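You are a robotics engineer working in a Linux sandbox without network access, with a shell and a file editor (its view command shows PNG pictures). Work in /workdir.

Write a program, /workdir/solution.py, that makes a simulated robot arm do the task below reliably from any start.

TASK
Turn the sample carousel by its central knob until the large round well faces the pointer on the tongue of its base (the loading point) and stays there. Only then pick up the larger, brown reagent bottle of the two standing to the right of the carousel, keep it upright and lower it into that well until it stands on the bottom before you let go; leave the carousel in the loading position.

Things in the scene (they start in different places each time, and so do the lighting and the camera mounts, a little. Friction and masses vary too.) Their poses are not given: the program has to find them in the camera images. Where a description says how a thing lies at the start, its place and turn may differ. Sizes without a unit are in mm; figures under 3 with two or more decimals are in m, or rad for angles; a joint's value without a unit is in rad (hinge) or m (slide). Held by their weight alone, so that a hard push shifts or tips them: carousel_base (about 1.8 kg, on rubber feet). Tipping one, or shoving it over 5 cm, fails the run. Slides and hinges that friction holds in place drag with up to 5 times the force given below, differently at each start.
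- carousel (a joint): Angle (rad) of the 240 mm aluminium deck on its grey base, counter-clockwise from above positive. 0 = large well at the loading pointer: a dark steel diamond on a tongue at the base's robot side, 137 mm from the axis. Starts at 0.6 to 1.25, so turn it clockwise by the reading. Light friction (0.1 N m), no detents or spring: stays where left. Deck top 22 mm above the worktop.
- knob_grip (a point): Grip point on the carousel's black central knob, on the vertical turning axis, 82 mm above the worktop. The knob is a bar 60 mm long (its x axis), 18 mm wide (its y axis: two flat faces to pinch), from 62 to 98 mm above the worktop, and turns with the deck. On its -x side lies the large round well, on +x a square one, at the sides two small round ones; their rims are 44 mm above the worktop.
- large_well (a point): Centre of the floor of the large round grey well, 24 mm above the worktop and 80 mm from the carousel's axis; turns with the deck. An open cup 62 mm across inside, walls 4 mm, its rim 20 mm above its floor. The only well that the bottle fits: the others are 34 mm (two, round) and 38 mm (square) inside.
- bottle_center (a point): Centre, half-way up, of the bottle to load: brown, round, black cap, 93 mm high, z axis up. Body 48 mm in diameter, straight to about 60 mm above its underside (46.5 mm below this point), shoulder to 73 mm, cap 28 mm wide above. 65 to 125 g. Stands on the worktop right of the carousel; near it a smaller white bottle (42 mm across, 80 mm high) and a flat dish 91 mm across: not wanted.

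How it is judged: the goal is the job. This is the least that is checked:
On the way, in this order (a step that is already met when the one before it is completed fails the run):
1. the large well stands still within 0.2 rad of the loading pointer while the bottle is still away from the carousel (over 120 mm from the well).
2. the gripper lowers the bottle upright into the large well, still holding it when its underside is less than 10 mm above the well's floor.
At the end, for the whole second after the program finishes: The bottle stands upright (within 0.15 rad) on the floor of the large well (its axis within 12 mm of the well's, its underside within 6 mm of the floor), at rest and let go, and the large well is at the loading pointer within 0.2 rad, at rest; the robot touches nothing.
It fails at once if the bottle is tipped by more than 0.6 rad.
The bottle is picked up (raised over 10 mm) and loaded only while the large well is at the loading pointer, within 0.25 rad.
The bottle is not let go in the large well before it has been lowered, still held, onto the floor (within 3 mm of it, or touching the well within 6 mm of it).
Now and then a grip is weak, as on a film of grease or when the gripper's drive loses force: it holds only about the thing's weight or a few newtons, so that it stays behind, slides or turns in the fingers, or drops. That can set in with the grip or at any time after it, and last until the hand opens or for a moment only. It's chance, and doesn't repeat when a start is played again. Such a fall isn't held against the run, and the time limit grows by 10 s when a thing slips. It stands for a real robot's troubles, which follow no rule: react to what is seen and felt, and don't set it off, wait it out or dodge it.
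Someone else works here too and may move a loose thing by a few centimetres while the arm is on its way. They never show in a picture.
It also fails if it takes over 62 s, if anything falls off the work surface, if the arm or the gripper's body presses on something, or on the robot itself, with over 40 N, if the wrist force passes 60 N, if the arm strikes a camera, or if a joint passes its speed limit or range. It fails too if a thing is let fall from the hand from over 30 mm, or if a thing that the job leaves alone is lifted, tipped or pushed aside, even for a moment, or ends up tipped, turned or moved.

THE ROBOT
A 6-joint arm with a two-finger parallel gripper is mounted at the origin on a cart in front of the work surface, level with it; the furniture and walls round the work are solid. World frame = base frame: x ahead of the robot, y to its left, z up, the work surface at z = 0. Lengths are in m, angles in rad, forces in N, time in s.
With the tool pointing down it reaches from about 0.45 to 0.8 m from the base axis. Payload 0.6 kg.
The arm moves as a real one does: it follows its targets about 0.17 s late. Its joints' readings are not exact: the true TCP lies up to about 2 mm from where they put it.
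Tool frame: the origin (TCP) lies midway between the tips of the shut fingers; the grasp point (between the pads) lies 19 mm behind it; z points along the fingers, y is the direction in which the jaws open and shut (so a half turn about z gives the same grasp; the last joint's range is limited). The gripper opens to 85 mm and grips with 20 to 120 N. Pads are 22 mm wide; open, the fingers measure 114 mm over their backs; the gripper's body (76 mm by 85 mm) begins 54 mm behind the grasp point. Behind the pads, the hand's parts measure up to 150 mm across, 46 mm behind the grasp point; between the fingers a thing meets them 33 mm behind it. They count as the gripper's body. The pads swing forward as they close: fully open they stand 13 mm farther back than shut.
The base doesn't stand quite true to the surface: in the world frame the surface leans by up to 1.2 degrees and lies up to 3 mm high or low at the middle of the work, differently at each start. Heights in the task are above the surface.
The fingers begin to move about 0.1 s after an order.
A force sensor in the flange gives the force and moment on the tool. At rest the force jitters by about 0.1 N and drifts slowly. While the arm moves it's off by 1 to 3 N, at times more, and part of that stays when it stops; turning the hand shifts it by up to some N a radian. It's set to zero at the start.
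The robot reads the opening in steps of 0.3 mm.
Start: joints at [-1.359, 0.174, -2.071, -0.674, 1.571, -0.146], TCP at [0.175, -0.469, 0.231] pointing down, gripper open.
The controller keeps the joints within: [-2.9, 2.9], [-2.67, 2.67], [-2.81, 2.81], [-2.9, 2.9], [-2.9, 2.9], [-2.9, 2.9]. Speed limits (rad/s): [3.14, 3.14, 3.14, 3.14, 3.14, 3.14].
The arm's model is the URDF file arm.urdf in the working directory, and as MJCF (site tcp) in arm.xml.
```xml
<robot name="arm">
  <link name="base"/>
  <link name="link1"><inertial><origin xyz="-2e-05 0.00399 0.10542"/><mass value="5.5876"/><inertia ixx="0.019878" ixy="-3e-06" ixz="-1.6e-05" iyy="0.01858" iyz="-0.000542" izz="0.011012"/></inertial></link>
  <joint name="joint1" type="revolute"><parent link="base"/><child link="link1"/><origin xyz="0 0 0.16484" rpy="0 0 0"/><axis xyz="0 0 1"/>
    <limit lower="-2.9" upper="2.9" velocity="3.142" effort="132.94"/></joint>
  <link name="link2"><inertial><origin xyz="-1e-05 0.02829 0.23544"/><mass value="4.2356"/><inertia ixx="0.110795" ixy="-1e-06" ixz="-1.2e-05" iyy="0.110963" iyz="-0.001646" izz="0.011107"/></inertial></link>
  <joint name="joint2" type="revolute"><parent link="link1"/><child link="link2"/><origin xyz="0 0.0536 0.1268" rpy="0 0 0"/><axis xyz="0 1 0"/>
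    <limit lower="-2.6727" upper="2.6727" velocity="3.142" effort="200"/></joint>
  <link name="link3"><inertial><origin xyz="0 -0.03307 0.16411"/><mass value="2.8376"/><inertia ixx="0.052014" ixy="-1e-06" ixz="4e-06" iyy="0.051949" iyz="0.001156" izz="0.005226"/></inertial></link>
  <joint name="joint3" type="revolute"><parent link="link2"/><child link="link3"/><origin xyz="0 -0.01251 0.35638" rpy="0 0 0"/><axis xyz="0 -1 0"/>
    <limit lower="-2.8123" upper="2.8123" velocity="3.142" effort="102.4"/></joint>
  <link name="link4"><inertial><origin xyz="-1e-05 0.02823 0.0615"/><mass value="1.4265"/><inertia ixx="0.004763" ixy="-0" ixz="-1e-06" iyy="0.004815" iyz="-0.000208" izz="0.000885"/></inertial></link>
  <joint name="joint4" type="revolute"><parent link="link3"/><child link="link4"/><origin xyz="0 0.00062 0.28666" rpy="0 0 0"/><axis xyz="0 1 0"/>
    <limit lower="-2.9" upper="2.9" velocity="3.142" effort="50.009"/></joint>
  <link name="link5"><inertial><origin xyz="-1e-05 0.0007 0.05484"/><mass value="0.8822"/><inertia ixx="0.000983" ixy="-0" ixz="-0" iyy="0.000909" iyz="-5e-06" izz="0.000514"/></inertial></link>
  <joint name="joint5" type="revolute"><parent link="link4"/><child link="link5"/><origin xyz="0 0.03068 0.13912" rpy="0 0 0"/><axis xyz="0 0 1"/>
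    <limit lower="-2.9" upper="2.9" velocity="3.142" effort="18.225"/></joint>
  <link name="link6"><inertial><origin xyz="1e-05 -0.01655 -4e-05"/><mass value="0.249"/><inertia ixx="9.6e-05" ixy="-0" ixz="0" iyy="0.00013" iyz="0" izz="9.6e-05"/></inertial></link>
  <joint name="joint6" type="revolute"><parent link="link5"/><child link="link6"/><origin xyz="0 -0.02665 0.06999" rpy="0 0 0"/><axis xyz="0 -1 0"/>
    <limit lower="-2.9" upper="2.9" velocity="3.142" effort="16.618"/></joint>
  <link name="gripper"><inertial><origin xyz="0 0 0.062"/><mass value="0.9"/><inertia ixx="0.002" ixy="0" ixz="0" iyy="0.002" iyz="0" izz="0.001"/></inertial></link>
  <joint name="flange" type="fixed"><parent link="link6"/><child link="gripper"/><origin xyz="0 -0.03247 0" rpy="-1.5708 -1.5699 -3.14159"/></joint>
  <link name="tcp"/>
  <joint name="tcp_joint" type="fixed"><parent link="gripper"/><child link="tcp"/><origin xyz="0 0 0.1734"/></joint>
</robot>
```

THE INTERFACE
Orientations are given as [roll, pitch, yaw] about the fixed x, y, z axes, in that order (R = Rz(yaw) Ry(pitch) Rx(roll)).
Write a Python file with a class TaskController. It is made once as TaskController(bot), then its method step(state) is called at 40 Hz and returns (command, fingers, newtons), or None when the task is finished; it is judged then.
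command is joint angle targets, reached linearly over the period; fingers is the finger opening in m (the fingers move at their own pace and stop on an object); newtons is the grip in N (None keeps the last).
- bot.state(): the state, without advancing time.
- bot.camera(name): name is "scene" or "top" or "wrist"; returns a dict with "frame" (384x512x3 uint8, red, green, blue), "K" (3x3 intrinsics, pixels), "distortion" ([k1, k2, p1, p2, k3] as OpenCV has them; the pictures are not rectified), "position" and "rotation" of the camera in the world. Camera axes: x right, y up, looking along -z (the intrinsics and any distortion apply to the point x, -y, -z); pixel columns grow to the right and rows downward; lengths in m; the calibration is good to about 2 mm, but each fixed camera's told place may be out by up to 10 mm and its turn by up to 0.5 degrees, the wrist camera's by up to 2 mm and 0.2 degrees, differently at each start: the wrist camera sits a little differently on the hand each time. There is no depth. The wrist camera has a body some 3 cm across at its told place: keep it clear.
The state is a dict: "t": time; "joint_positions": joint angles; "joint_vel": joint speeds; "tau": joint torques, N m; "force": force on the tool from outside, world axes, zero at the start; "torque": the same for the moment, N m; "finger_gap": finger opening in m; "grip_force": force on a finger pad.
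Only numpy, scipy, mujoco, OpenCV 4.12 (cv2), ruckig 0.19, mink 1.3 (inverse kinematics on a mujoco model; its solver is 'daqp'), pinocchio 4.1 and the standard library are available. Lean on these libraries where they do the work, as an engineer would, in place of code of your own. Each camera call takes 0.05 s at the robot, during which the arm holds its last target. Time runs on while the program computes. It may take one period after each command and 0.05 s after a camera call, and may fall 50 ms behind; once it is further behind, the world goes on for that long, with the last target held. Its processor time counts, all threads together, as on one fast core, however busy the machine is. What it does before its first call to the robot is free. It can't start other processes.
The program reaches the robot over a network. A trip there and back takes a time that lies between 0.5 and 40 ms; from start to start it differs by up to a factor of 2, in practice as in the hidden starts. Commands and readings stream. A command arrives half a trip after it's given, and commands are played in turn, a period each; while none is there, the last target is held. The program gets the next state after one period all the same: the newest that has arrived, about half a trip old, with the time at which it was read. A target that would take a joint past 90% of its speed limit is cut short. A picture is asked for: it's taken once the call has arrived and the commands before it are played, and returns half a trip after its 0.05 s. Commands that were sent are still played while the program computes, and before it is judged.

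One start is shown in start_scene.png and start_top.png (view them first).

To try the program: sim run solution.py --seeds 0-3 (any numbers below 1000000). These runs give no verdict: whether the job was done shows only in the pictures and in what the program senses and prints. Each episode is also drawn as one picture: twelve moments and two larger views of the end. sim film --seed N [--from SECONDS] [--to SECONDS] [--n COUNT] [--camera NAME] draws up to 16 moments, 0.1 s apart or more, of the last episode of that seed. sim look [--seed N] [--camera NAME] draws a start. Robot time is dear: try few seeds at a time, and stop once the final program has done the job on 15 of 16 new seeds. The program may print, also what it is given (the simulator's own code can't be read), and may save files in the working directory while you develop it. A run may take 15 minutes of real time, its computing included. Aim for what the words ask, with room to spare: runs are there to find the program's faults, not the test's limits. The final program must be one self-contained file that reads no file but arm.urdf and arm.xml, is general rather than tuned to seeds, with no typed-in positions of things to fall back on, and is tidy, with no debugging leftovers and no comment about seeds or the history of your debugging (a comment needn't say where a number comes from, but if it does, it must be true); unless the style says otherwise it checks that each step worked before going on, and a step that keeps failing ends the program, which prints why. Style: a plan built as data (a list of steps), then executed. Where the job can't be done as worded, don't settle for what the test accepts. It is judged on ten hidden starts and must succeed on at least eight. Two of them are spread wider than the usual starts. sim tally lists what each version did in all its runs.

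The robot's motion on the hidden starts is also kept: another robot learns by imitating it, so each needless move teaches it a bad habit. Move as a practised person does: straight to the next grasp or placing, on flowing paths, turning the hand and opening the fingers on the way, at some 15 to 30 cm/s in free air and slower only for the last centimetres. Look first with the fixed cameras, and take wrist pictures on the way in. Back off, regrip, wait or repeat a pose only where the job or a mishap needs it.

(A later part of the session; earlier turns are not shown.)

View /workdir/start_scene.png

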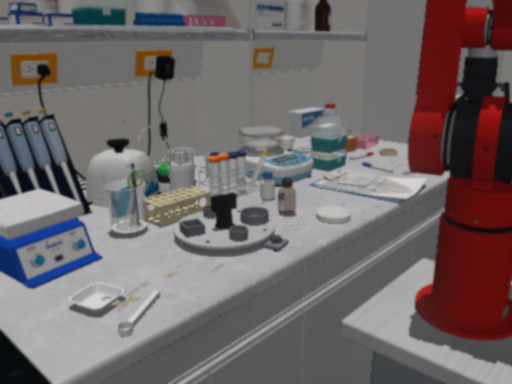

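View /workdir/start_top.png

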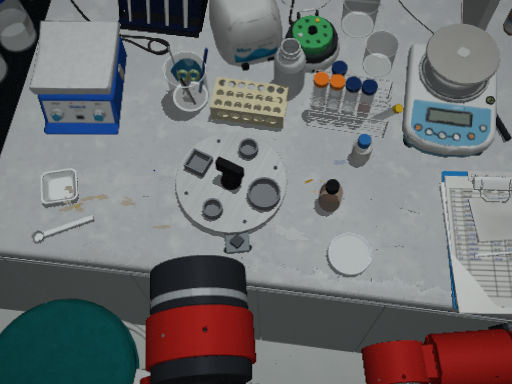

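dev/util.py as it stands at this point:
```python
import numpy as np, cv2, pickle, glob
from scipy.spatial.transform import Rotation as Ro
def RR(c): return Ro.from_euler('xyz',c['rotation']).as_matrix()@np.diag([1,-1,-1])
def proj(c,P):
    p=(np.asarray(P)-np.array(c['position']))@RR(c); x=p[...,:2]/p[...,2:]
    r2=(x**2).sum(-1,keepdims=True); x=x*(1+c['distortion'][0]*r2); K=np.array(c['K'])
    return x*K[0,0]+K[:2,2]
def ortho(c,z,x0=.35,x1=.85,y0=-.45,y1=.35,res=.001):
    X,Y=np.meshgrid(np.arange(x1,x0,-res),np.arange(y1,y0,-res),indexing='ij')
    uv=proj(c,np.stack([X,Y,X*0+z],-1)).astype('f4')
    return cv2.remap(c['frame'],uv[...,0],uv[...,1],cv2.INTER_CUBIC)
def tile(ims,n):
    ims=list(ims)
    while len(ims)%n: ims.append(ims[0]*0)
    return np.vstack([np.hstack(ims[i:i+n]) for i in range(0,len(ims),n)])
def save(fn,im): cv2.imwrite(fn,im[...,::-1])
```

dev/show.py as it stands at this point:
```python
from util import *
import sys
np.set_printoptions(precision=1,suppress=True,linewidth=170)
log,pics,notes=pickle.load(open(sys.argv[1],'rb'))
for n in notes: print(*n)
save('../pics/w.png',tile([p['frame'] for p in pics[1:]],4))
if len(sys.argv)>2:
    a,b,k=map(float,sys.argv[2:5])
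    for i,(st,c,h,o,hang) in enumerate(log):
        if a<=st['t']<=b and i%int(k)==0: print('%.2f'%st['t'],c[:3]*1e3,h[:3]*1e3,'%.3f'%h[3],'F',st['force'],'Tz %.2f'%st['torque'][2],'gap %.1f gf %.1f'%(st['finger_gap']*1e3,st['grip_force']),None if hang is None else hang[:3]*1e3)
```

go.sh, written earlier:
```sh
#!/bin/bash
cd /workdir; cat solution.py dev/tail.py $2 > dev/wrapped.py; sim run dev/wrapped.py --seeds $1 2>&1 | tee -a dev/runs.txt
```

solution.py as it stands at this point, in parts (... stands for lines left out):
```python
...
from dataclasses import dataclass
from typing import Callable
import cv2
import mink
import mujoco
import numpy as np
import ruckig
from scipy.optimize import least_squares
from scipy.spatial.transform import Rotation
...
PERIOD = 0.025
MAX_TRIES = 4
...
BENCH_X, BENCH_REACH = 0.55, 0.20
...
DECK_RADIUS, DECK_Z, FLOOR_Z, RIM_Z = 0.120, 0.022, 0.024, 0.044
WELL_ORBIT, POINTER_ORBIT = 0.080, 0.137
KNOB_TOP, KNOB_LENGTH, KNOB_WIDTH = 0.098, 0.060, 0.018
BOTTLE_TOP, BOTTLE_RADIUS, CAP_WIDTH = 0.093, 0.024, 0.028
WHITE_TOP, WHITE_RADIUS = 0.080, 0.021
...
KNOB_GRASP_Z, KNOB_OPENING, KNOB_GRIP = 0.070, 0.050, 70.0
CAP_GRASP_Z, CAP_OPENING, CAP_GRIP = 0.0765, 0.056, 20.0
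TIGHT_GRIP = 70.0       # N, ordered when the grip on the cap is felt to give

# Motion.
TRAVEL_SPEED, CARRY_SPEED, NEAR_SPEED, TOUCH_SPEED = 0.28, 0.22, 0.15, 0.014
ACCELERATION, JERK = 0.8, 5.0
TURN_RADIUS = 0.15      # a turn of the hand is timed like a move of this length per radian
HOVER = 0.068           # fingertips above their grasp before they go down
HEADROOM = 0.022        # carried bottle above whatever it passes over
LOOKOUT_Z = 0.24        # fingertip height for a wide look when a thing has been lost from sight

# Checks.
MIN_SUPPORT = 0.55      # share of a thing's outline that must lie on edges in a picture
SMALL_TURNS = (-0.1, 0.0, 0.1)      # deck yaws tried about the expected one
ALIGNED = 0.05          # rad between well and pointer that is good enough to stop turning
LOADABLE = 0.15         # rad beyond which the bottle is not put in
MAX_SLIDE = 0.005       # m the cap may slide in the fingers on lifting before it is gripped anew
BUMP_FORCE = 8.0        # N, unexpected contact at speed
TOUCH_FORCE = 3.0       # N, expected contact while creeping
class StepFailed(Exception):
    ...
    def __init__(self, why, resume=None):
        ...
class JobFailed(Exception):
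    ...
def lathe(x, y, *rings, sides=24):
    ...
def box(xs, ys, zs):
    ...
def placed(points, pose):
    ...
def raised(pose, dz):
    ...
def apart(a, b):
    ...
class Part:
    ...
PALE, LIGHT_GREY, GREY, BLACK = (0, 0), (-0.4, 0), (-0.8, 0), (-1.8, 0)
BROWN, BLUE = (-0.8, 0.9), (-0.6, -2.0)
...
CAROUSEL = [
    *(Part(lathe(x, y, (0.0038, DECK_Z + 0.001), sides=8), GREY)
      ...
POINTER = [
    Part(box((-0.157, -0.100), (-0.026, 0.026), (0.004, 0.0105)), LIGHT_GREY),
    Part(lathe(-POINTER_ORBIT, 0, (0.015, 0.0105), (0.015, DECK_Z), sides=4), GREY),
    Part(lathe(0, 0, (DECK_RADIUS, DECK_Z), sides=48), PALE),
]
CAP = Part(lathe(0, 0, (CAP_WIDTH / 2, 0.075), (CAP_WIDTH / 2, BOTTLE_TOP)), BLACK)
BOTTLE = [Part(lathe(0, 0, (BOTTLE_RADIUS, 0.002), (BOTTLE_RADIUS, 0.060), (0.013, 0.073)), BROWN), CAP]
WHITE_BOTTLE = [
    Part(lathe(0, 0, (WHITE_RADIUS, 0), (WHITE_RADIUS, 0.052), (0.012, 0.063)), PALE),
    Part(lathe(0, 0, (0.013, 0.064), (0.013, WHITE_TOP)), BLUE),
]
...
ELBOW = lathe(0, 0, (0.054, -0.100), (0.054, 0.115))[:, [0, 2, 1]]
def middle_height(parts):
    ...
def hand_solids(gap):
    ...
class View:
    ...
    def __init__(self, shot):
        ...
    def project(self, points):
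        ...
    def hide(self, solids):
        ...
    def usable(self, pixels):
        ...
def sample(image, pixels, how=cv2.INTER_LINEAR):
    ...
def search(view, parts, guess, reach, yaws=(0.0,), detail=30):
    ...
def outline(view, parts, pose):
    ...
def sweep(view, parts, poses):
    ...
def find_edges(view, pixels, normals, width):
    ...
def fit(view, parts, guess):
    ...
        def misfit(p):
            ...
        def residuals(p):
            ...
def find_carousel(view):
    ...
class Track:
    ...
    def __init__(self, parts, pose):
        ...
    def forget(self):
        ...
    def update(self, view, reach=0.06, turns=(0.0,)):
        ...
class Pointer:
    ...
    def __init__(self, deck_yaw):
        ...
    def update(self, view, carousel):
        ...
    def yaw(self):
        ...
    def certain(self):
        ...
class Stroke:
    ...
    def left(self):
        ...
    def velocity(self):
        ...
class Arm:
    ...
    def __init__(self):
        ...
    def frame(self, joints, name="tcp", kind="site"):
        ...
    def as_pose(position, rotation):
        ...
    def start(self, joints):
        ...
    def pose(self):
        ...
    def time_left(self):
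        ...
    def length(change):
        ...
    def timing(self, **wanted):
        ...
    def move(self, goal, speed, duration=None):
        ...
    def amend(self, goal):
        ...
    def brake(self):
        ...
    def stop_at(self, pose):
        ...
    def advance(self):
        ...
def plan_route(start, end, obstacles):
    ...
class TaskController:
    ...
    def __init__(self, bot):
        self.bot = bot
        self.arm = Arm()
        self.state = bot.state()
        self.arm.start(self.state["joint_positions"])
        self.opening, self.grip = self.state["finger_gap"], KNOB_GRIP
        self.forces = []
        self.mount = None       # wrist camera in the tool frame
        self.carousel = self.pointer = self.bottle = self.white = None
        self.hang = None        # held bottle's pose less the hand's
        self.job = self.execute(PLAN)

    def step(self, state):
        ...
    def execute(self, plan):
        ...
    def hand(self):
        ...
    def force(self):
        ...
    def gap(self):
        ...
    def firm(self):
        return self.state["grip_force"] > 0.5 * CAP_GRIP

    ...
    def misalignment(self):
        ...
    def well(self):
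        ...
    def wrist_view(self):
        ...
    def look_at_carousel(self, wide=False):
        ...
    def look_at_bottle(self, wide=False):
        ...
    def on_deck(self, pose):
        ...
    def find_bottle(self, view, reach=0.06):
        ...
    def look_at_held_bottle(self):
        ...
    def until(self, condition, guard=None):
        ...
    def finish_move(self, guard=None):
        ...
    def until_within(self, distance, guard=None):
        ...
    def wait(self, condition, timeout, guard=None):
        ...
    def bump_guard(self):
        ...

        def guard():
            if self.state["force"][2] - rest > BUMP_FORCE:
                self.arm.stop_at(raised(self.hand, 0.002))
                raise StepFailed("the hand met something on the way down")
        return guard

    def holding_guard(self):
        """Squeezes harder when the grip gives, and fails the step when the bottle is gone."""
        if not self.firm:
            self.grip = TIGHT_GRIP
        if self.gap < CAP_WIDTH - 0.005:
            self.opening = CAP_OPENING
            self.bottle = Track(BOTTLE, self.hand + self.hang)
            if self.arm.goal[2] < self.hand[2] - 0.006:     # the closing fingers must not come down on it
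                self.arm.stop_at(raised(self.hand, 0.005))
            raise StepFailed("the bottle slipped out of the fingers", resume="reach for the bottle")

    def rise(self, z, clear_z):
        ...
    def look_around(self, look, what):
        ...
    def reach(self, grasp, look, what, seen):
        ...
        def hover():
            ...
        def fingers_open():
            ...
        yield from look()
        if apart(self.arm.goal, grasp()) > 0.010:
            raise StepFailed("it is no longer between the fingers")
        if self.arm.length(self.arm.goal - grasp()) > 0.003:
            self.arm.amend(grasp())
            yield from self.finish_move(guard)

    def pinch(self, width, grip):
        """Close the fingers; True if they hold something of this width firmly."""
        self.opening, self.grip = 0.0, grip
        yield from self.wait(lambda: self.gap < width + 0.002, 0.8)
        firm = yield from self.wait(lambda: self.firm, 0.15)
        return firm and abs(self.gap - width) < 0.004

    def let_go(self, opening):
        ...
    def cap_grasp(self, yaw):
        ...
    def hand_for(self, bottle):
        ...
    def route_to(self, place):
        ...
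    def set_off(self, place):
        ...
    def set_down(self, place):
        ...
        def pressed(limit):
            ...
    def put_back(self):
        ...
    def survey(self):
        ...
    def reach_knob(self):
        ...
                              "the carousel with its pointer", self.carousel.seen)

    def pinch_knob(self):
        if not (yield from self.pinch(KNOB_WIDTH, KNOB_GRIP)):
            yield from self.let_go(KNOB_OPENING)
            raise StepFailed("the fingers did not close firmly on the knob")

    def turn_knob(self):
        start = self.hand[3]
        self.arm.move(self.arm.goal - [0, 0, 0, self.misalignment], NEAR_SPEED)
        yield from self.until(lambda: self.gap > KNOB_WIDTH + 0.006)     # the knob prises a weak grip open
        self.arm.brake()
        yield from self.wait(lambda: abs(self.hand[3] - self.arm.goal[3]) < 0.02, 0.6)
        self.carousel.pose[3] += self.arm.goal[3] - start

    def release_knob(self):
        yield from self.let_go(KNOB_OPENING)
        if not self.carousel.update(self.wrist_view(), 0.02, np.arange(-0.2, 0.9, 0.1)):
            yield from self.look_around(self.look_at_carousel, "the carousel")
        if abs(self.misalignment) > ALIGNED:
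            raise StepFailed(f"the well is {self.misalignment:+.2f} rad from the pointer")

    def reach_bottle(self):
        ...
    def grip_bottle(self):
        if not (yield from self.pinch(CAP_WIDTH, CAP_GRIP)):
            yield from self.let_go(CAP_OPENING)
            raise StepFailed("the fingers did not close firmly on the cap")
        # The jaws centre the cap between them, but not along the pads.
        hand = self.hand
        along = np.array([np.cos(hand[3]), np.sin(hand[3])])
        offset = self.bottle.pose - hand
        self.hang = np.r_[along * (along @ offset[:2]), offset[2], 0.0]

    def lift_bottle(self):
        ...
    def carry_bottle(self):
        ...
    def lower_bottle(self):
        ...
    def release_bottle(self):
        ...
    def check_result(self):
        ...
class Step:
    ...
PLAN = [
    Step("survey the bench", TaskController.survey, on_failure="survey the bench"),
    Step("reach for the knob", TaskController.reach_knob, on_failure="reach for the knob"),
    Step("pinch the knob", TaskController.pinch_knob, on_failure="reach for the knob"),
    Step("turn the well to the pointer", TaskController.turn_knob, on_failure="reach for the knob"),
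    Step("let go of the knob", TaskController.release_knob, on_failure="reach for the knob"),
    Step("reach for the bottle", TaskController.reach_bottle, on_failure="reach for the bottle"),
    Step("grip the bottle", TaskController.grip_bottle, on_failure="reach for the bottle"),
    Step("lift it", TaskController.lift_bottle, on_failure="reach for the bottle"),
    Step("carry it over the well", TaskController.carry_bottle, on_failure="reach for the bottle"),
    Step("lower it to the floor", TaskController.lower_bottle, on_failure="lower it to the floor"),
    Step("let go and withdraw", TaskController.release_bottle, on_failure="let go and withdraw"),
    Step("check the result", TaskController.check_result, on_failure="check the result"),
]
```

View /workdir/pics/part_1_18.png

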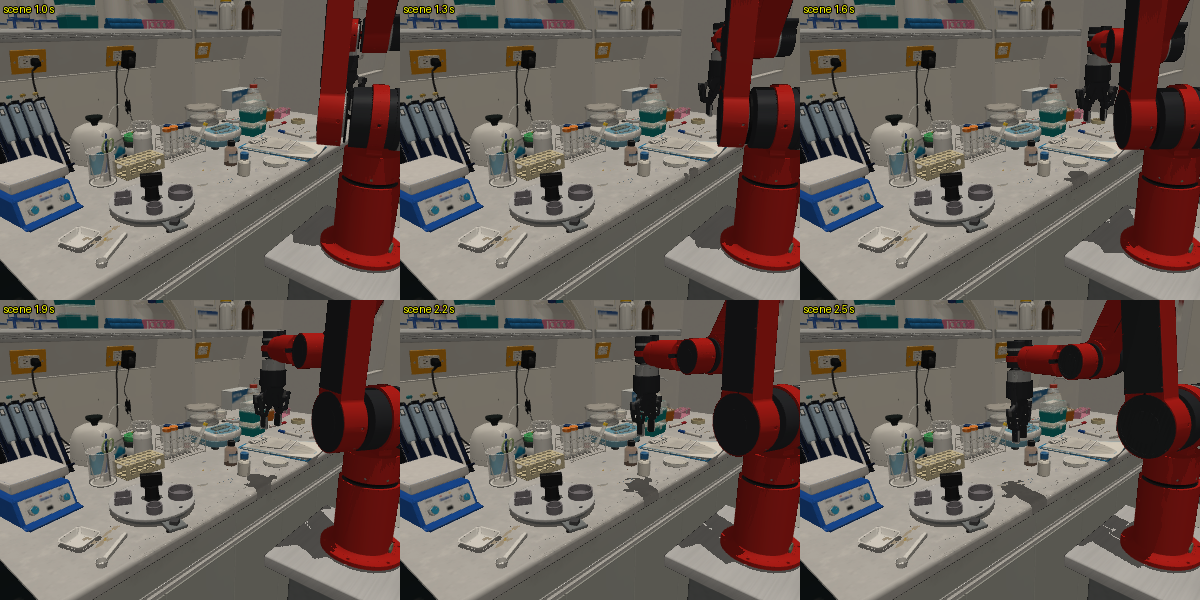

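```bash
cd /workdir; sim run solution.py --seeds 100-107 | tee dev/final1.txt; cat > dev/ends.py <<'E'
import cv2,sys,re,numpy as np
fs=re.findall(r'picture: (\S+)',open(sys.argv[1]).read()); o=[]
for f in fs:
    im=cv2.imread(f)[675:]; c=np.hstack([im[0:330,130:470],im[110:440,640:1200]]); cv2.putText(c,f.split('_')[-1][:-4],(250,25),0,.9,(0,0,255),2); o.append(c)
cv2.imwrite('pics/ends.png',np.vstack([np.hstack(o[i:i+2]) for i in range(0,len(o),2)]))
E
python dev/ends.py dev/final1.txt
```

View /workdir/pics/ends.png

```text
seed 100: ran (15.55 s, 0.23 s of it while the program computed)
  peaks (forces smoothed over 0.04 s; joint_speed as a share of its limit): {'wrist_N': 14.51, 'joint_speed': 0.32}
  printed:
    Done at 14.2 s.
seed 101: ran (14.93 s, 0.22 s of it while the program computed)
  peaks (forces smoothed over 0.04 s; joint_speed as a share of its limit): {'wrist_N': 17.29, 'joint_speed': 0.32}
  printed:
    Done at 13.6 s.
seed 102: ran (16.99 s, 0.28 s of it while the program computed)
  peaks (forces smoothed over 0.04 s; joint_speed as a share of its limit): {'wrist_N': 8.61, 'joint_speed': 0.32}; upsets: ['reagent_bottle was moved 26 mm at 8.3 s']
  printed:
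    Done at 15.7 s.
seed 103: ran (16.42 s, 0.27 s of it while the program computed)
  peaks (forces smoothed over 0.04 s; joint_speed as a share of its limit): {'wrist_N': 39.27, 'joint_speed': 0.32}; upsets: ['reagent_bottle was moved 18 mm at 1.9 s']
  printed:
    9.2 s, 'lift it' failed: the bottle slipped out of the fingers
    Done at 15.1 s.
seed 104: ran (15.87 s, 0.22 s of it while the program computed)
  peaks (forces smoothed over 0.04 s; joint_speed as a share of its limit): {'wrist_N': 9.28, 'joint_speed': 0.32}
  printed:
    Done at 14.6 s.
seed 105: ran (14.68 s, 0.32 s of it while the program computed)
  peaks (forces smoothed over 0.04 s; joint_speed as a share of its limit): {'wrist_N': 19.2, 'joint_speed': 0.32}; upsets: ['reagent_bottle was moved 29 mm at 7.3 s']
  printed:
    Done at 13.4 s.
seed 106: ran (16.78 s, 0.28 s of it while the program computed)
  peaks (forces smoothed over 0.04 s; joint_speed as a share of its limit): {'wrist_N': 20.23, 'joint_speed': 0.32}
  printed:
    Done at 15.5 s.
seed 107: ran (15.37 s, 0.2 s of it while the program computed)
  peaks (forces smoothed over 0.04 s; joint_speed as a share of its limit): {'wrist_N': 18.02, 'joint_speed': 0.32}
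  printed:
    Done at 14.1 s.
seed 100 drawn, picture: /workdir/pics/film_44_100.png
seed 101 drawn, picture: /workdir/pics/film_44_101.png
seed 102 drawn, picture: /workdir/pics/film_44_102.png
seed 103 drawn, picture: /workdir/pics/film_44_103.png
seed 104 drawn, picture: /workdir/pics/film_44_104.png
seed 105 drawn, picture: /workdir/pics/film_44_105.png
seed 106 drawn, picture: /workdir/pics/film_44_106.png
seed 107 drawn, picture: /workdir/pics/film_44_107.png
8 run
```

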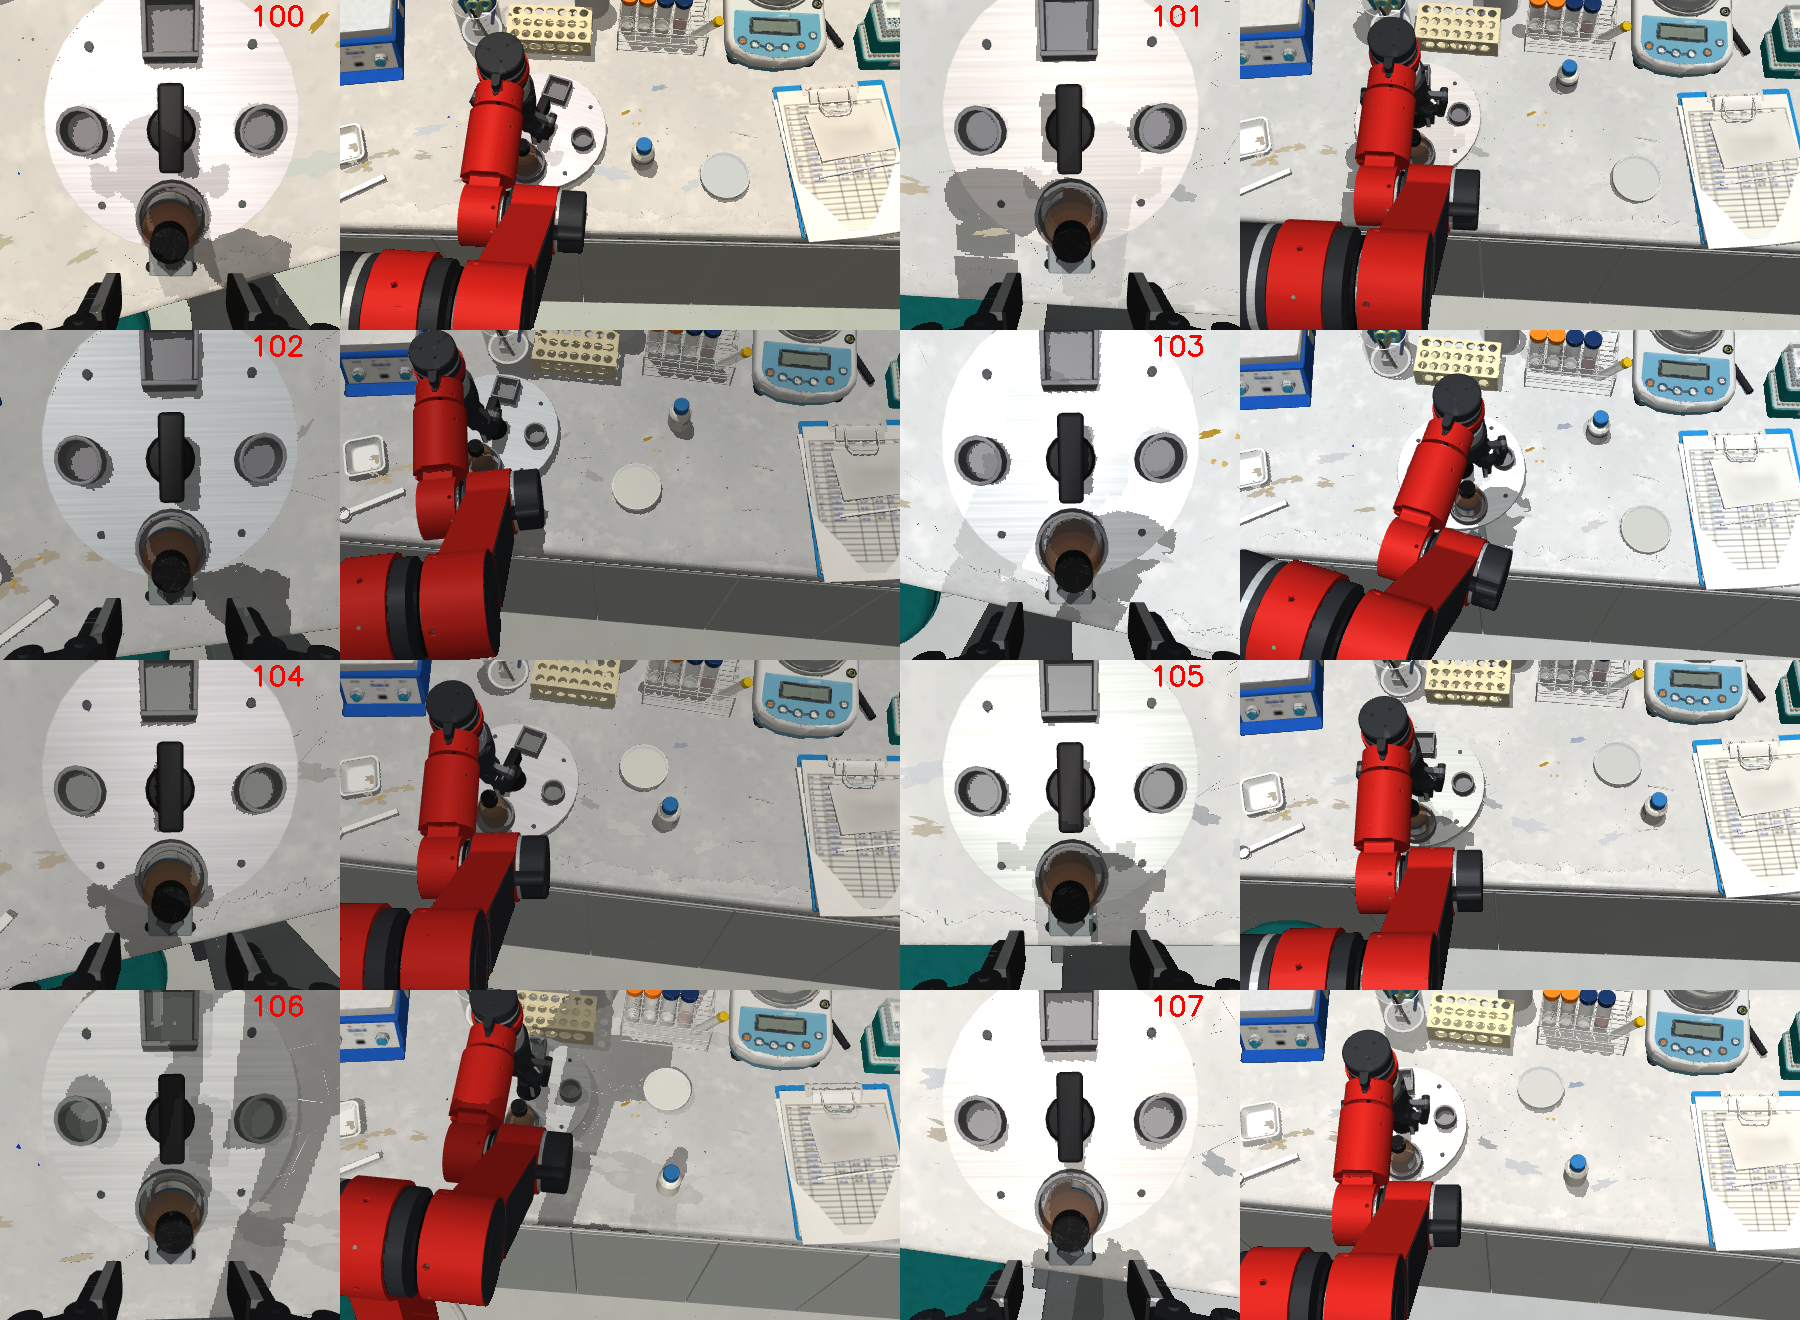

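```bash
cd /workdir; sim film --seed 103 --from 8.2 --to 9.8 --n 16 --camera wrist; cp pics/part_*_103.png pics/a.png; sim film --seed 103 --from 8.2 --to 9.8 --n 16 --camera scene; ls -t pics | head -3
```

View /workdir/pics/a.png

```text
picture: /workdir/pics/part_2_103.png
picture: /workdir/pics/part_3_103.png
part_3_103.png
a.png
part_2_103.png
```

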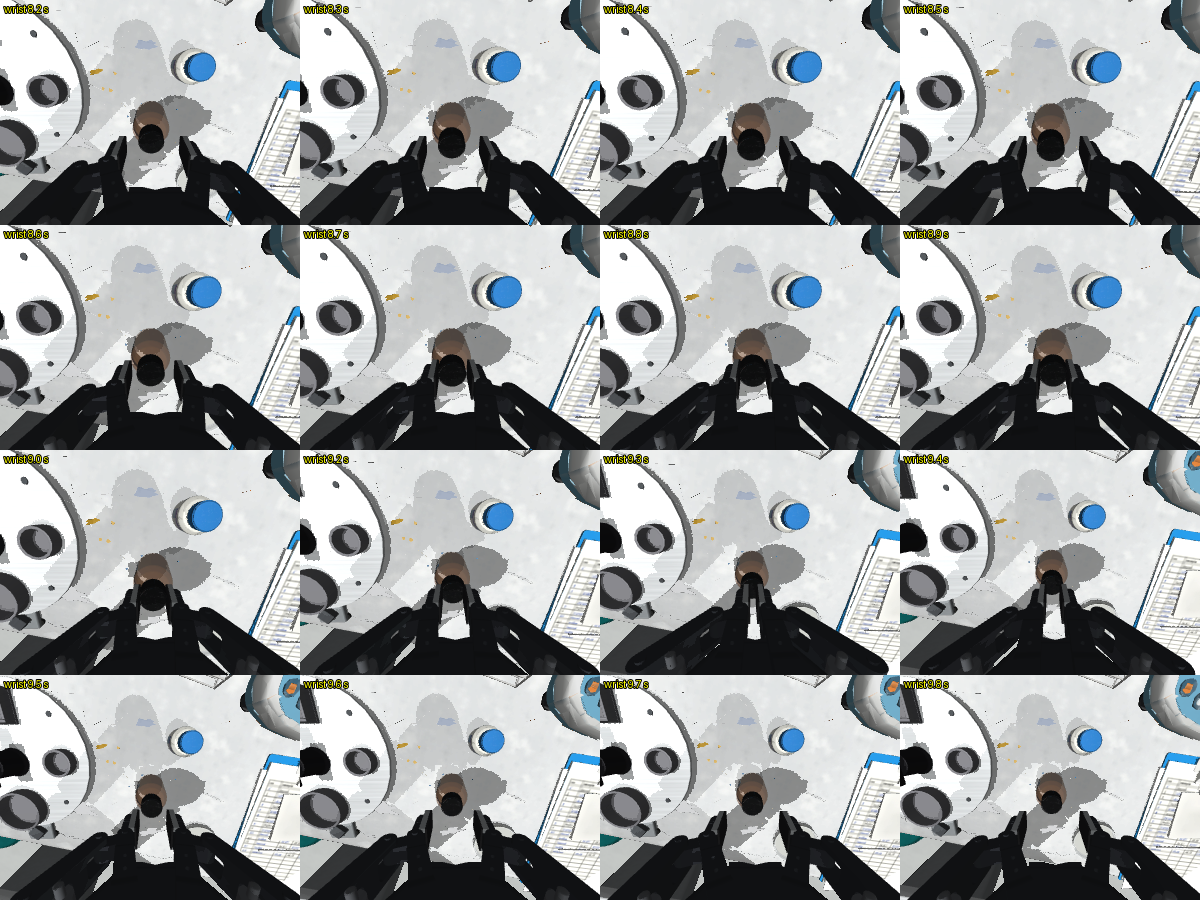

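```bash
cd /workdir; dev/go.sh 103,106; cd dev; cat > pk.py <<'E'
from util import *
import sys
np.set_printoptions(precision=1,suppress=True,linewidth=170)
for f in sorted(glob.glob('../data/run*'))[-int(sys.argv[1]):]:
    log,p,notes=pickle.load(open(f,'rb')); S=[n for n in notes if n[3]=='STEP']
    F=np.array([l[0]['force'] for l in log]); k=np.linalg.norm(F,axis=1).argmax()
    print(f,'peak',F[k],'t %.2f'%log[k][0]['t'],[n[4] for n in S if n[1]<=k][-1])
E
python pk.py 2
```

```text
seed 103: ran (14.02 s, 0.2 s of it while the program computed)
  peaks (forces smoothed over 0.04 s; joint_speed as a share of its limit): {'wrist_N': 39.18, 'joint_speed': 0.32}; upsets: ['reagent_bottle was moved 18 mm at 1.8 s']
  printed:
    Done at 12.7 s.
    /workdir/data/run_1799225307584.pkl misalign 0.009 pointer 12.3/2.9 bottle-well [ 0.9 -0.6 -0.9]
seed 106: ran (16.61 s, 0.12 s of it while the program computed)
  peaks (forces smoothed over 0.04 s; joint_speed as a share of its limit): {'wrist_N': 19.93, 'joint_speed': 0.32}
  printed:
    Done at 15.3 s.
    /workdir/data/run_1799225312632.pkl misalign 0.010 pointer 16.6/4.5 bottle-well [ 0.7 -0.4 -0.4]
seed 103 drawn, picture: /workdir/pics/film_46_103.png
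seed 106 drawn, picture: /workdir/pics/film_46_106.png
2 run
../data/run_1799225307584.pkl peak [-29.3   4.1  28.7] t 5.14 turn the well to the pointer
../data/run_1799225312632.pkl peak [-20.2  -5.7  18.4] t 4.24 turn the well to the pointer
```

```bash
cd /workdir/dev; python show.py ../data/run_1799225307584.pkl 3.4 5.9 3 | grep -v bot; python show.py ../data/run_1799225312632.pkl 3.9 6.2 4 | tail -n 23; python - <<'E'
from util import *
log,p,notes=pickle.load(open('../data/run_1799225307584.pkl','rb'))
save('../pics/a.png',tile([cv2.resize(p[i]['frame'][100:384,106:406],None,fx=2.5,fy=2.5) for i in (4,5)],2))
for st,*_ in log[130:200:5]: print(round(st['t'],2),st['torque'].round(2),st['force'].round(1))
E
```

View /workdir/pics/a.png

```text
0.0 0 -1 STEP survey the bench
0.13 1 1 STEP reach for the knob
2.36 84 2 track car True [525.783, -6.035, -2.907, 1.408] hand [447.6, -93.7, 157.8, 0.8]
2.88 103 3 track car True [526.419, -5.671, -4.194, 1.408] hand [516.2, -10.1, 138.7, 1.3]
3.57 128 4 track car True [526.768, -5.57, -4.371, 1.408] hand [526.6, -5.9, 70.0, 1.4]
3.57 128 4 STEP pinch the knob
3.94 141 4 STEP turn the well to the pointer
5.57 206 4 STEP let go of the knob
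5.82 216 5 track car True [526.672, -5.861, -4.225, 0.258] hand [526.4, -4.9, 66.1, 0.3]
8.63 320 8 STEP lift it
9.06 335 9 STEP carry it over the well
10.26 383 10 track car True [526.592, -5.964, -4.404, 0.259] hand [469.0, -69.0, 140.6, 0.3]
10.38 386 10 STEP lower it to the floor
11.58 434 10 STEP let go and withdraw
12.58 474 10 STEP check the result
12.67 475 11 track car True [526.522, -6.051, -4.491, 0.26] hand [449.5, -26.3, 159.4, 0.3]
3.44 [526.4  -5.7  66.2] [527.1  -6.   80.5] 1.408 F [-3.4  1.8 -0.5] Tz 0.06 gap 50.0 gf 0.0 None
3.52 [526.4  -5.7  65.8] [526.7  -5.9  73. ] 1.408 F [-3.2  1.5  0. ] Tz 0.06 gap 50.0 gf 0.0 None
3.64 [526.4  -5.7  65.8] [526.8  -5.9  67.9] 1.408 F [-2.9  1.9  0.2] Tz 0.07 gap 50.0 gf 0.0 None
3.72 [526.4  -5.7  65.8] [527.1  -5.8  67.3] 1.408 F [-2.8  1.6 -0.4] Tz 0.07 gap 50.0 gf 0.0 None
3.79 [526.4  -5.7  65.8] [527.1  -5.8  66.9] 1.408 F [-3.1  1.2 -0.1] Tz 0.07 gap 40.6 gf 0.0 None
3.87 [526.4  -5.7  65.8] [527.   -5.8  66.7] 1.408 F [-3.4  1.6 -0.1] Tz 0.08 gap 29.3 gf 0.0 None
3.94 [526.4  -5.7  65.8] [525.5  -5.5  66.5] 1.408 F [-23.9   3.6  19.6] Tz 0.09 gap 18.1 gf 10.1 None
4.02 [526.4  -5.7  65.8] [525.9  -5.5  66.7] 1.409 F [-18.3   3.7  16.8] Tz 0.13 gap 16.9 gf 72.6 None
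4.09 [526.4  -5.7  65.8] [525.9  -5.5  66.7] 1.409 F [-19.3   2.8  18. ] Tz 0.14 gap 16.9 gf 72.6 None
4.17 [526.4  -5.7  65.8] [525.9  -5.5  66.7] 1.401 F [-18.5   2.3  18.2] Tz 0.25 gap 16.9 gf 72.6 None
4.24 [526.4  -5.7  65.8] [525.8  -5.5  66.7] 1.377 F [-19.4   2.7  18.3] Tz 0.26 gap 16.9 gf 72.7 None
4.32 [526.4  -5.7  65.8] [525.8  -5.5  66.7] 1.335 F [-20.8   2.5  19.1] Tz 0.25 gap 16.9 gf 72.8 None
4.39 [526.4  -5.7  65.8] [525.7  -5.5  66.7] 1.277 F [-21.3   2.9  20.8] Tz 0.25 gap 16.9 gf 73.0 None
4.47 [526.4  -5.7  65.8] [525.6  -5.4  66.7] 1.211 F [-22.4   3.1  21.8] Tz 0.24 gap 16.9 gf 73.2 None
4.54 [526.4  -5.7  65.8] [525.5  -5.4  66.7] 1.140 F [-24.1   3.2  23. ] Tz 0.24 gap 16.9 gf 73.4 None
4.62 [526.4  -5.7  65.8] [525.4  -5.3  66.7] 1.067 F [-25.    4.   24.2] Tz 0.24 gap 16.9 gf 73.5 None
4.69 [526.4  -5.7  65.8] [525.3  -5.3  66.7] 0.993 F [-24.5   3.4  24.4] Tz 0.22 gap 16.9 gf 73.6 None
4.77 [526.4  -5.7  65.8] [525.2  -5.2  66.6] 0.918 F [-25.9   3.6  25.6] Tz 0.23 gap 16.9 gf 73.7 None
4.84 [526.4  -5.7  65.8] [525.2  -5.1  66.6] 0.844 F [-26.7   3.7  27.1] Tz 0.20 gap 16.9 gf 73.8 None
4.92 [526.4  -5.7  65.8] [525.1  -5.1  66.6] 0.769 F [-28.1   3.3  27.2] Tz 0.22 gap 16.9 gf 73.9 None
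4.99 [526.4  -5.7  65.8] [525.   -5.   66.6] 0.694 F [-27.8   4.   27.6] Tz 0.21 gap 16.9 gf 74.0 None
5.07 [526.4  -5.7  65.8] [525.   -4.9  66.6] 0.619 F [-28.6   3.4  28.2] Tz 0.20 gap 16.9 gf 74.1 None
5.14 [526.4  -5.7  65.8] [524.9  -4.8  66.6] 0.544 F [-29.3   4.1  28.7] Tz 0.20 gap 16.9 gf 74.2 None
5.22 [526.4  -5.7  65.8] [525.4  -4.7  66.7] 0.469 F [-19.7   4.6  21.7] Tz 0.19 gap 16.9 gf 73.2 None
5.29 [526.4  -5.7  65.8] [525.4  -4.6  66.7] 0.399 F [-19.    3.8  20.4] Tz 0.18 gap 16.9 gf 73.0 None
5.37 [526.4  -5.7  65.8] [525.3  -4.5  66.7] 0.340 F [-20.9   4.4  21.2] Tz 0.15 gap 16.9 gf 73.1 None
5.44 [526.4  -5.7  65.8] [525.3  -4.5  66.7] 0.299 F [-20.2   5.1  21.8] Tz 0.15 gap 16.9 gf 73.1 None
5.52 [526.4  -5.7  65.8] [525.3  -4.5  66.7] 0.276 F [-19.8   4.5  21.5] Tz 0.15 gap 16.9 gf 73.2 None
5.59 [526.4  -5.7  65.8] [525.3  -4.4  66.7] 0.264 F [-20.2   4.8  21.5] Tz 0.16 gap 16.9 gf 73.2 None
5.67 [526.4  -5.7  65.8] [525.3  -4.4  66.7] 0.259 F [-20.6   4.8  21.4] Tz 0.15 gap 16.9 gf 73.2 None
5.74 [526.4  -5.7  65.8] [525.7  -5.6  65.6] 0.254 F [-2.3  1.5 -0.8] Tz -0.00 gap 26.6 gf 0.0 None
5.82 [526.4  -5.7  65.8] [526.4  -4.9  66.1] 0.254 F [-0.9  2.7  0.1] Tz 0.02 gap 37.6 gf 0.0 None
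15.31 582 11 track car True [588.394, 53.496, 0.576, -0.017] hand [509.7, 54.8, 164.9, -0.0]
3.99 [588.6  54.   70.4] [589.1  53.8  71.7] 1.200 F [-1.2 -4.5 -0.4] Tz -0.01 gap 50.0 gf 0.0 None
4.09 [588.6  54.   70.4] [589.1  53.9  71.4] 1.200 F [-1.2 -4.7 -0.4] Tz -0.01 gap 36.7 gf 0.0 None
4.19 [588.6  54.   70.4] [589.  54.  71.] 1.200 F [-1.4 -4.7  0.2] Tz -0.02 gap 21.6 gf 0.0 None
4.29 [588.6  54.   70.4] [588.2  54.6  71.2] 1.201 F [-16.2  -3.4  14.4] Tz 0.03 gap 16.9 gf 73.3 None
4.39 [588.6  54.   70.4] [588.2  54.6  71.2] 1.201 F [-15.4  -3.9  14.8] Tz 0.07 gap 16.9 gf 73.3 None
4.49 [588.6  54.   70.4] [588.2  54.6  71.2] 1.189 F [-15.3  -4.7  13.7] Tz 0.37 gap 16.9 gf 73.3 None
4.59 [588.6  54.   70.4] [588.2  54.5  71.2] 1.145 F [-14.8  -5.1  13.2] Tz 0.36 gap 16.9 gf 73.3 None
4.69 [588.6  54.   70.4] [588.2  54.5  71.2] 1.071 F [-14.6  -5.5  13.3] Tz 0.37 gap 16.9 gf 73.2 None
4.79 [588.6  54.   70.4] [588.3  54.5  71.2] 0.981 F [-14.1  -5.2  13. ] Tz 0.37 gap 16.9 gf 73.1 None
4.89 [588.6  54.   70.4] [588.3  54.5  71.2] 0.885 F [-12.9  -4.1  12.6] Tz 0.38 gap 16.9 gf 73.0 None
4.99 [588.6  54.   70.4] [588.4  54.5  71.2] 0.786 F [-12.1  -5.   13. ] Tz 0.39 gap 16.9 gf 72.9 None
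5.09 [588.6  54.   70.4] [588.4  54.4  71.2] 0.686 F [-10.   -5.7  11. ] Tz 0.40 gap 16.9 gf 72.8 None
5.19 [588.6  54.   70.4] [588.5  54.4  71.2] 0.587 F [-10.5  -4.6  11.4] Tz 0.40 gap 16.9 gf 72.8 None
5.29 [588.6  54.   70.4] [588.5  54.3  71.2] 0.486 F [-10.8  -5.5  11.4] Tz 0.40 gap 16.9 gf 72.7 None
5.39 [588.6  54.   70.4] [588.5  54.3  71.2] 0.386 F [-10.4  -5.6  10.7] Tz 0.42 gap 16.9 gf 72.7 None
5.49 [588.6  54.   70.4] [588.5  54.2  71.2] 0.286 F [-10.8  -5.9  10. ] Tz 0.41 gap 16.9 gf 72.6 None
5.59 [588.6  54.   70.4] [588.6  54.2  71.2] 0.187 F [-10.   -5.6  10. ] Tz 0.42 gap 16.9 gf 72.6 None
5.69 [588.6  54.   70.4] [588.6  54.1  71.2] 0.096 F [-9.3 -5.6 10.1] Tz 0.40 gap 16.9 gf 72.5 None
5.79 [588.6  54.   70.4] [588.6  54.1  71.2] 0.031 F [-9.7 -6.3 10.5] Tz 0.39 gap 16.9 gf 72.5 None
5.89 [588.6  54.   70.4] [588.6  54.1  71.2] -0.002 F [-9.8 -6.8 10.5] Tz 0.40 gap 16.9 gf 72.5 None
5.99 [588.6  54.   70.4] [588.6  54.1  71.2] -0.016 F [-9.5 -6.4 10.1] Tz 0.39 gap 16.9 gf 72.5 None
6.09 [588.6  54.   70.4] [587.9  54.6  70.1] -0.022 F [-2.5 -1.5 -0.8] Tz 0.04 gap 26.3 gf 0.0 None
3.67 [0.08 0.11 0.07] [-2.8  1.5 -0.6]
3.79 [0.08 0.11 0.07] [-3.1  1.2 -0.1]
3.92 [0.65 4.   0.1 ] [-20.6   4.1  19.1]
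4.04 [0.36 3.18 0.08] [-18.8   2.4  18.3]
4.17 [0.33 3.15 0.25] [-18.5   2.3  18.2]
4.29 [0.42 3.43 0.25] [-20.5   2.6  19.1]
4.42 [0.46 3.79 0.25] [-21.6   2.8  21.3]
4.54 [0.58 4.21 0.24] [-24.1   3.2  23. ]
4.67 [0.66 4.45 0.23] [-25.3   3.8  24.6]
4.79 [0.73 4.68 0.23] [-25.7   4.   25.8]
4.92 [0.84 4.91 0.22] [-28.1   3.3  27.2]
5.04 [0.95 5.09 0.21] [-28.    3.8  28.6]
5.17 [0.98 4.91 0.19] [-27.    3.9  27.8]
5.29 [0.89 3.5  0.18] [-19.    3.8  20.4]
```

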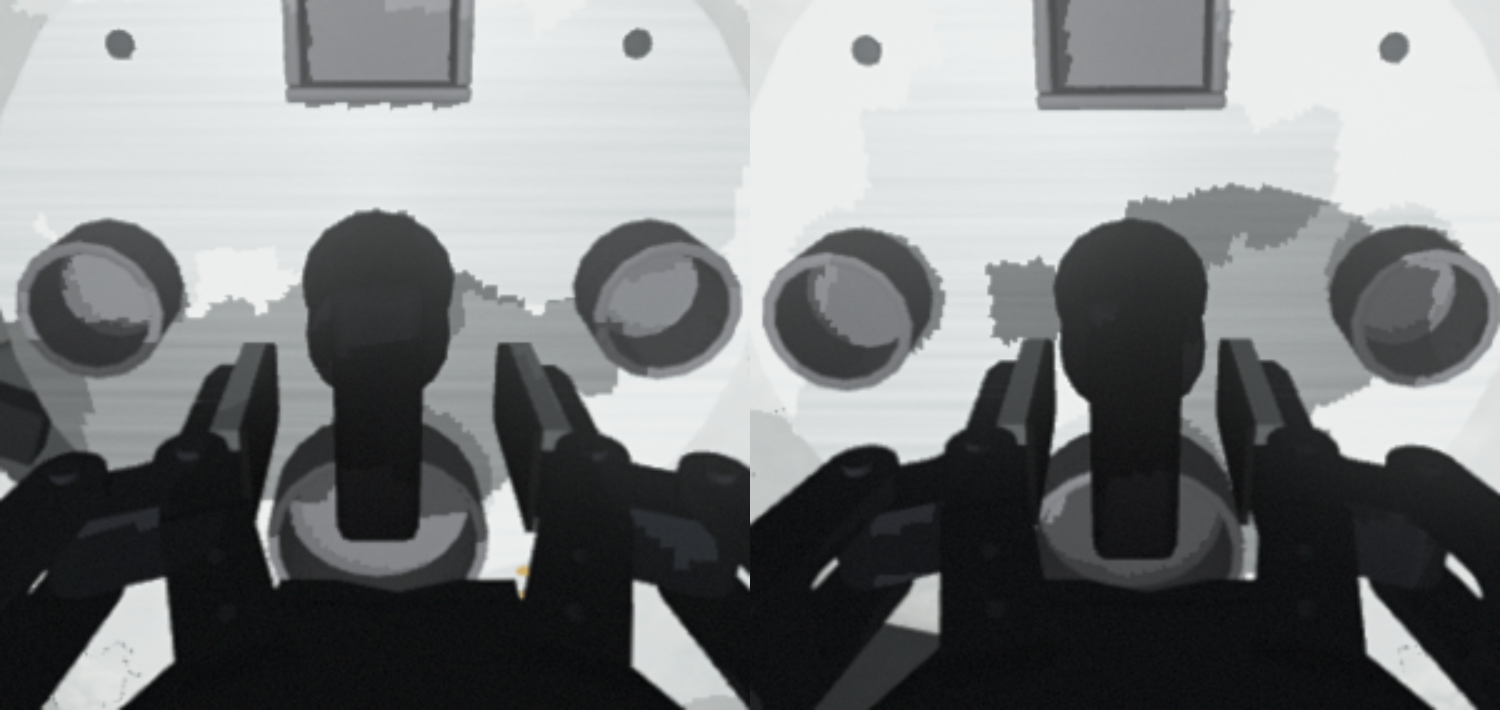

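```bash
cd /workdir; python - <<'E'
s=open('solution.py').read()
def rep(a,b):
    global s
    assert s.count(a)==1,a
    s=s.replace(a,b)
def between(a,b,new):
    global s
    i=s.index(a);j=s.index(b,i); s=s[:i]+new+s[j:]
between('# Grasps:','# Motion.','''# Grasps: fingertip height and opening on the way in (m).
KNOB_GRASP_Z, KNOB_OPENING = 0.070, 0.050
CAP_GRASP_Z, CAP_OPENING = 0.0765, 0.056
LIGHT_GRIP = 20.0       # N, for closing on things and for carrying
TIGHT_GRIP = 60.0       # N, for turning the knob, and when the grip on the cap is felt to give

''')
rep('''LOOKOUT_Z = ''','''GIVE_RATE, GIVE_BAND = 1.6e-4, 3.0      # the hand on the knob gives way by m/s per N beyond this many N
LOOKOUT_Z = ''')
rep('self.state["finger_gap"], KNOB_GRIP','self.state["finger_gap"], LIGHT_GRIP')
rep('0.5 * CAP_GRIP','0.5 * LIGHT_GRIP')
rep('''        self.forces = []
''','''        self.forces = []        # the latest force readings
        self.free_force = None  # the reading just before the fingers last closed
''')
rep('''    def pinch(self, width, grip):''','''    def pinch(self, width):''')
rep('''        self.opening, self.grip = 0.0, grip
''','''        self.opening, self.grip, self.free_force = 0.0, LIGHT_GRIP, self.force
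''')
rep("pinch(KNOB_WIDTH, KNOB_GRIP)","pinch(KNOB_WIDTH)")
rep("pinch(CAP_WIDTH, CAP_GRIP)","pinch(CAP_WIDTH)")
rep('''    def holding_guard(self):''','''    def give_way(self):
        """Shift the hand with the force on it, so that it turns about the carousel's own axis."""
        push = self.state["force"] - self.free_force
        self.arm.goal[:3] += GIVE_RATE * PERIOD * (push - np.clip(push, -GIVE_BAND, GIVE_BAND))

    def holding_guard(self):''')
between('    def turn_knob','    def release_knob','''    def turn_knob(self):
        start = self.hand[3]
        self.grip = TIGHT_GRIP
        self.arm.move(self.arm.goal - [0, 0, 0, self.misalignment], NEAR_SPEED)
        # Stop early if the knob prises the fingers open.
        yield from self.until(lambda: self.gap > KNOB_WIDTH + 0.006, self.give_way)
        self.arm.brake()
        yield from self.wait(lambda: abs(self.hand[3] - self.arm.goal[3]) < 0.02, 0.6, self.give_way)
        self.carousel.pose[3] += self.arm.goal[3] - start

''')
open('solution.py','w').write(s)
E
dev/go.sh 103,106,0,6; cd dev; python pk.py 4; f=$(grep -A4 '^seed 103' runs.txt | grep -o '/workdir/data/run_[0-9]*.pkl' | tail -1); python show.py $f 3.8 5.8 3 | tail -n 26
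```

```text
seed 103: ran (14.02 s, 0.17 s of it while the program computed)
  peaks (forces smoothed over 0.04 s; joint_speed as a share of its limit): {'wrist_N': 23.35, 'joint_speed': 0.32}; upsets: ['reagent_bottle was moved 18 mm at 1.8 s']
  printed:
    Done at 12.7 s.
    /workdir/data/run_1799225383178.pkl misalign 0.010 pointer 12.6/3.1 bottle-well [ 1.1 -0.6 -1.1]
seed 106: ran (16.45 s, 0.19 s of it while the program computed)
  peaks (forces smoothed over 0.04 s; joint_speed as a share of its limit): {'wrist_N': 18.7, 'joint_speed': 0.32}
  printed:
    Done at 15.2 s.
    /workdir/data/run_1799225384378.pkl misalign 0.008 pointer 16.7/4.6 bottle-well [ 0.9 -0.4 -0.3]
seed 0: ran (14.95 s, 0.21 s of it while the program computed)
  peaks (forces smoothed over 0.04 s; joint_speed as a share of its limit): {'wrist_N': 10.15, 'joint_speed': 0.32}
  printed:
    Done at 13.7 s.
    /workdir/data/run_1799225385282.pkl misalign 0.010 pointer 18.3/4.7 bottle-well [ 0.2 -0.4 -1.4]
seed 6: ran (15.33 s, 0.23 s of it while the program computed)
  peaks (forces smoothed over 0.04 s; joint_speed as a share of its limit): {'wrist_N': 12.04, 'joint_speed': 0.32}
  printed:
    Done at 14.0 s.
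    /workdir/data/run_1799225386570.pkl misalign 0.010 pointer 16.9/4.0 bottle-well [-0.3 -0.  -2.4]
seed 0 drawn, picture: /workdir/pics/film_50_0.png
seed 6 drawn, picture: /workdir/pics/film_50_6.png
seed 103 drawn, picture: /workdir/pics/film_50_103.png
seed 106 drawn, picture: /workdir/pics/film_50_106.png
4 run
../data/run_1799225383178.pkl peak [-28.4   3.   26.3] t 3.99 turn the well to the pointer
../data/run_1799225384378.pkl peak [-23.9  -5.3  24. ] t 4.31 turn the well to the pointer
../data/run_1799225385282.pkl peak [-14.2  -4.6   7.5] t 5.15 turn the well to the pointer
../data/run_1799225386570.pkl peak [-20.8  -2.   17. ] t 4.22 turn the well to the pointer
3.89 [526.4  -5.7  65.8] [527.   -5.8  66.6] 1.408 F [-3.1  1.5 -0. ] Tz 0.06 gap 29.3 gf 0.0 None
3.97 [526.4  -5.7  65.9] [525.5  -5.5  66.5] 1.408 F [-24.6   3.8  19.9] Tz 0.10 gap 18.1 gf 10.2 None
4.04 [526.2  -5.7  66.1] [525.9  -5.5  66.7] 1.409 F [-17.8   3.1  16.1] Tz 0.14 gap 17.2 gf 62.2 None
4.12 [526.   -5.7  66.2] [525.9  -5.5  66.6] 1.408 F [-18.3   2.9  17.3] Tz 0.14 gap 17.2 gf 62.1 None
4.19 [525.9  -5.7  66.4] [525.9  -5.5  66.7] 1.401 F [-15.9   2.   14.3] Tz 0.25 gap 17.2 gf 61.8 None
4.27 [525.8  -5.7  66.5] [525.8  -5.5  66.7] 1.377 F [-13.8   2.2  11.9] Tz 0.24 gap 17.2 gf 61.4 None
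4.34 [525.7  -5.7  66.6] [525.7  -5.5  66.7] 1.335 F [-12.5   1.5  10.3] Tz 0.24 gap 17.2 gf 61.2 None
4.42 [525.6  -5.7  66.7] [525.6  -5.5  66.7] 1.277 F [-10.9   2.1   9. ] Tz 0.24 gap 17.2 gf 61.0 None
4.49 [525.6  -5.7  66.8] [525.5  -5.4  66.7] 1.211 F [-9.3  2.1  8. ] Tz 0.22 gap 17.2 gf 60.9 None
4.57 [525.5  -5.7  66.8] [525.4  -5.4  66.7] 1.140 F [-10.2   2.1   7.9] Tz 0.23 gap 17.2 gf 60.8 None
4.64 [525.5  -5.7  66.9] [525.3  -5.3  66.7] 1.067 F [-9.4  2.8  7.3] Tz 0.21 gap 17.2 gf 60.7 None
4.72 [525.5  -5.7  66.9] [525.2  -5.3  66.7] 0.993 F [-9.6  1.9  6.2] Tz 0.20 gap 17.2 gf 60.7 None
4.79 [525.4  -5.7  67. ] [525.1  -5.2  66.7] 0.918 F [-9.2  2.9  6.6] Tz 0.21 gap 17.2 gf 60.7 None
4.87 [525.4  -5.7  67. ] [525.1  -5.1  66.7] 0.843 F [-9.2  2.6  6.3] Tz 0.21 gap 17.2 gf 60.7 None
4.94 [525.3  -5.7  67. ] [525.   -5.   66.7] 0.769 F [-10.1   2.9   5.4] Tz 0.20 gap 17.2 gf 60.6 None
5.02 [525.3  -5.7  67.1] [524.9  -4.9  66.7] 0.694 F [-9.9  2.8  6.2] Tz 0.19 gap 17.2 gf 60.6 None
5.09 [525.3  -5.7  67.1] [524.8  -4.9  66.7] 0.619 F [-9.   2.7  6.6] Tz 0.19 gap 17.2 gf 60.6 None
5.17 [525.2  -5.7  67.2] [524.8  -4.8  66.7] 0.544 F [-8.2  2.9  6.1] Tz 0.20 gap 17.2 gf 60.5 None
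5.24 [525.2  -5.7  67.2] [524.7  -4.7  66.7] 0.469 F [-8.4  3.7  5.3] Tz 0.20 gap 17.2 gf 60.5 None
5.32 [525.2  -5.7  67.2] [524.7  -4.6  66.7] 0.399 F [-8.1  4.1  5.6] Tz 0.18 gap 17.2 gf 60.5 None
5.39 [525.1  -5.7  67.3] [524.6  -4.5  66.7] 0.340 F [-7.8  4.4  5.2] Tz 0.14 gap 17.2 gf 60.4 None
5.47 [525.1  -5.7  67.3] [524.6  -4.4  66.7] 0.299 F [-7.   4.2  4.5] Tz 0.14 gap 17.2 gf 60.3 None
5.54 [525.1  -5.7  67.3] [524.6  -4.4  66.7] 0.276 F [-6.8  4.4  4.1] Tz 0.15 gap 17.2 gf 60.3 None
5.62 [525.1  -5.7  67.3] [524.6  -4.4  66.7] 0.264 F [-6.3  4.   3.9] Tz 0.15 gap 17.2 gf 60.2 None
5.69 [525.1  -5.7  67.3] [524.6  -4.3  66.7] 0.259 F [-6.5  4.   3.2] Tz 0.15 gap 17.2 gf 60.2 None
5.77 [525.1  -5.7  67.3] [525.   -5.6  67. ] 0.254 F [-1.9  1.9  0.3] Tz 0.02 gap 26.6 gf 0.0 None
```

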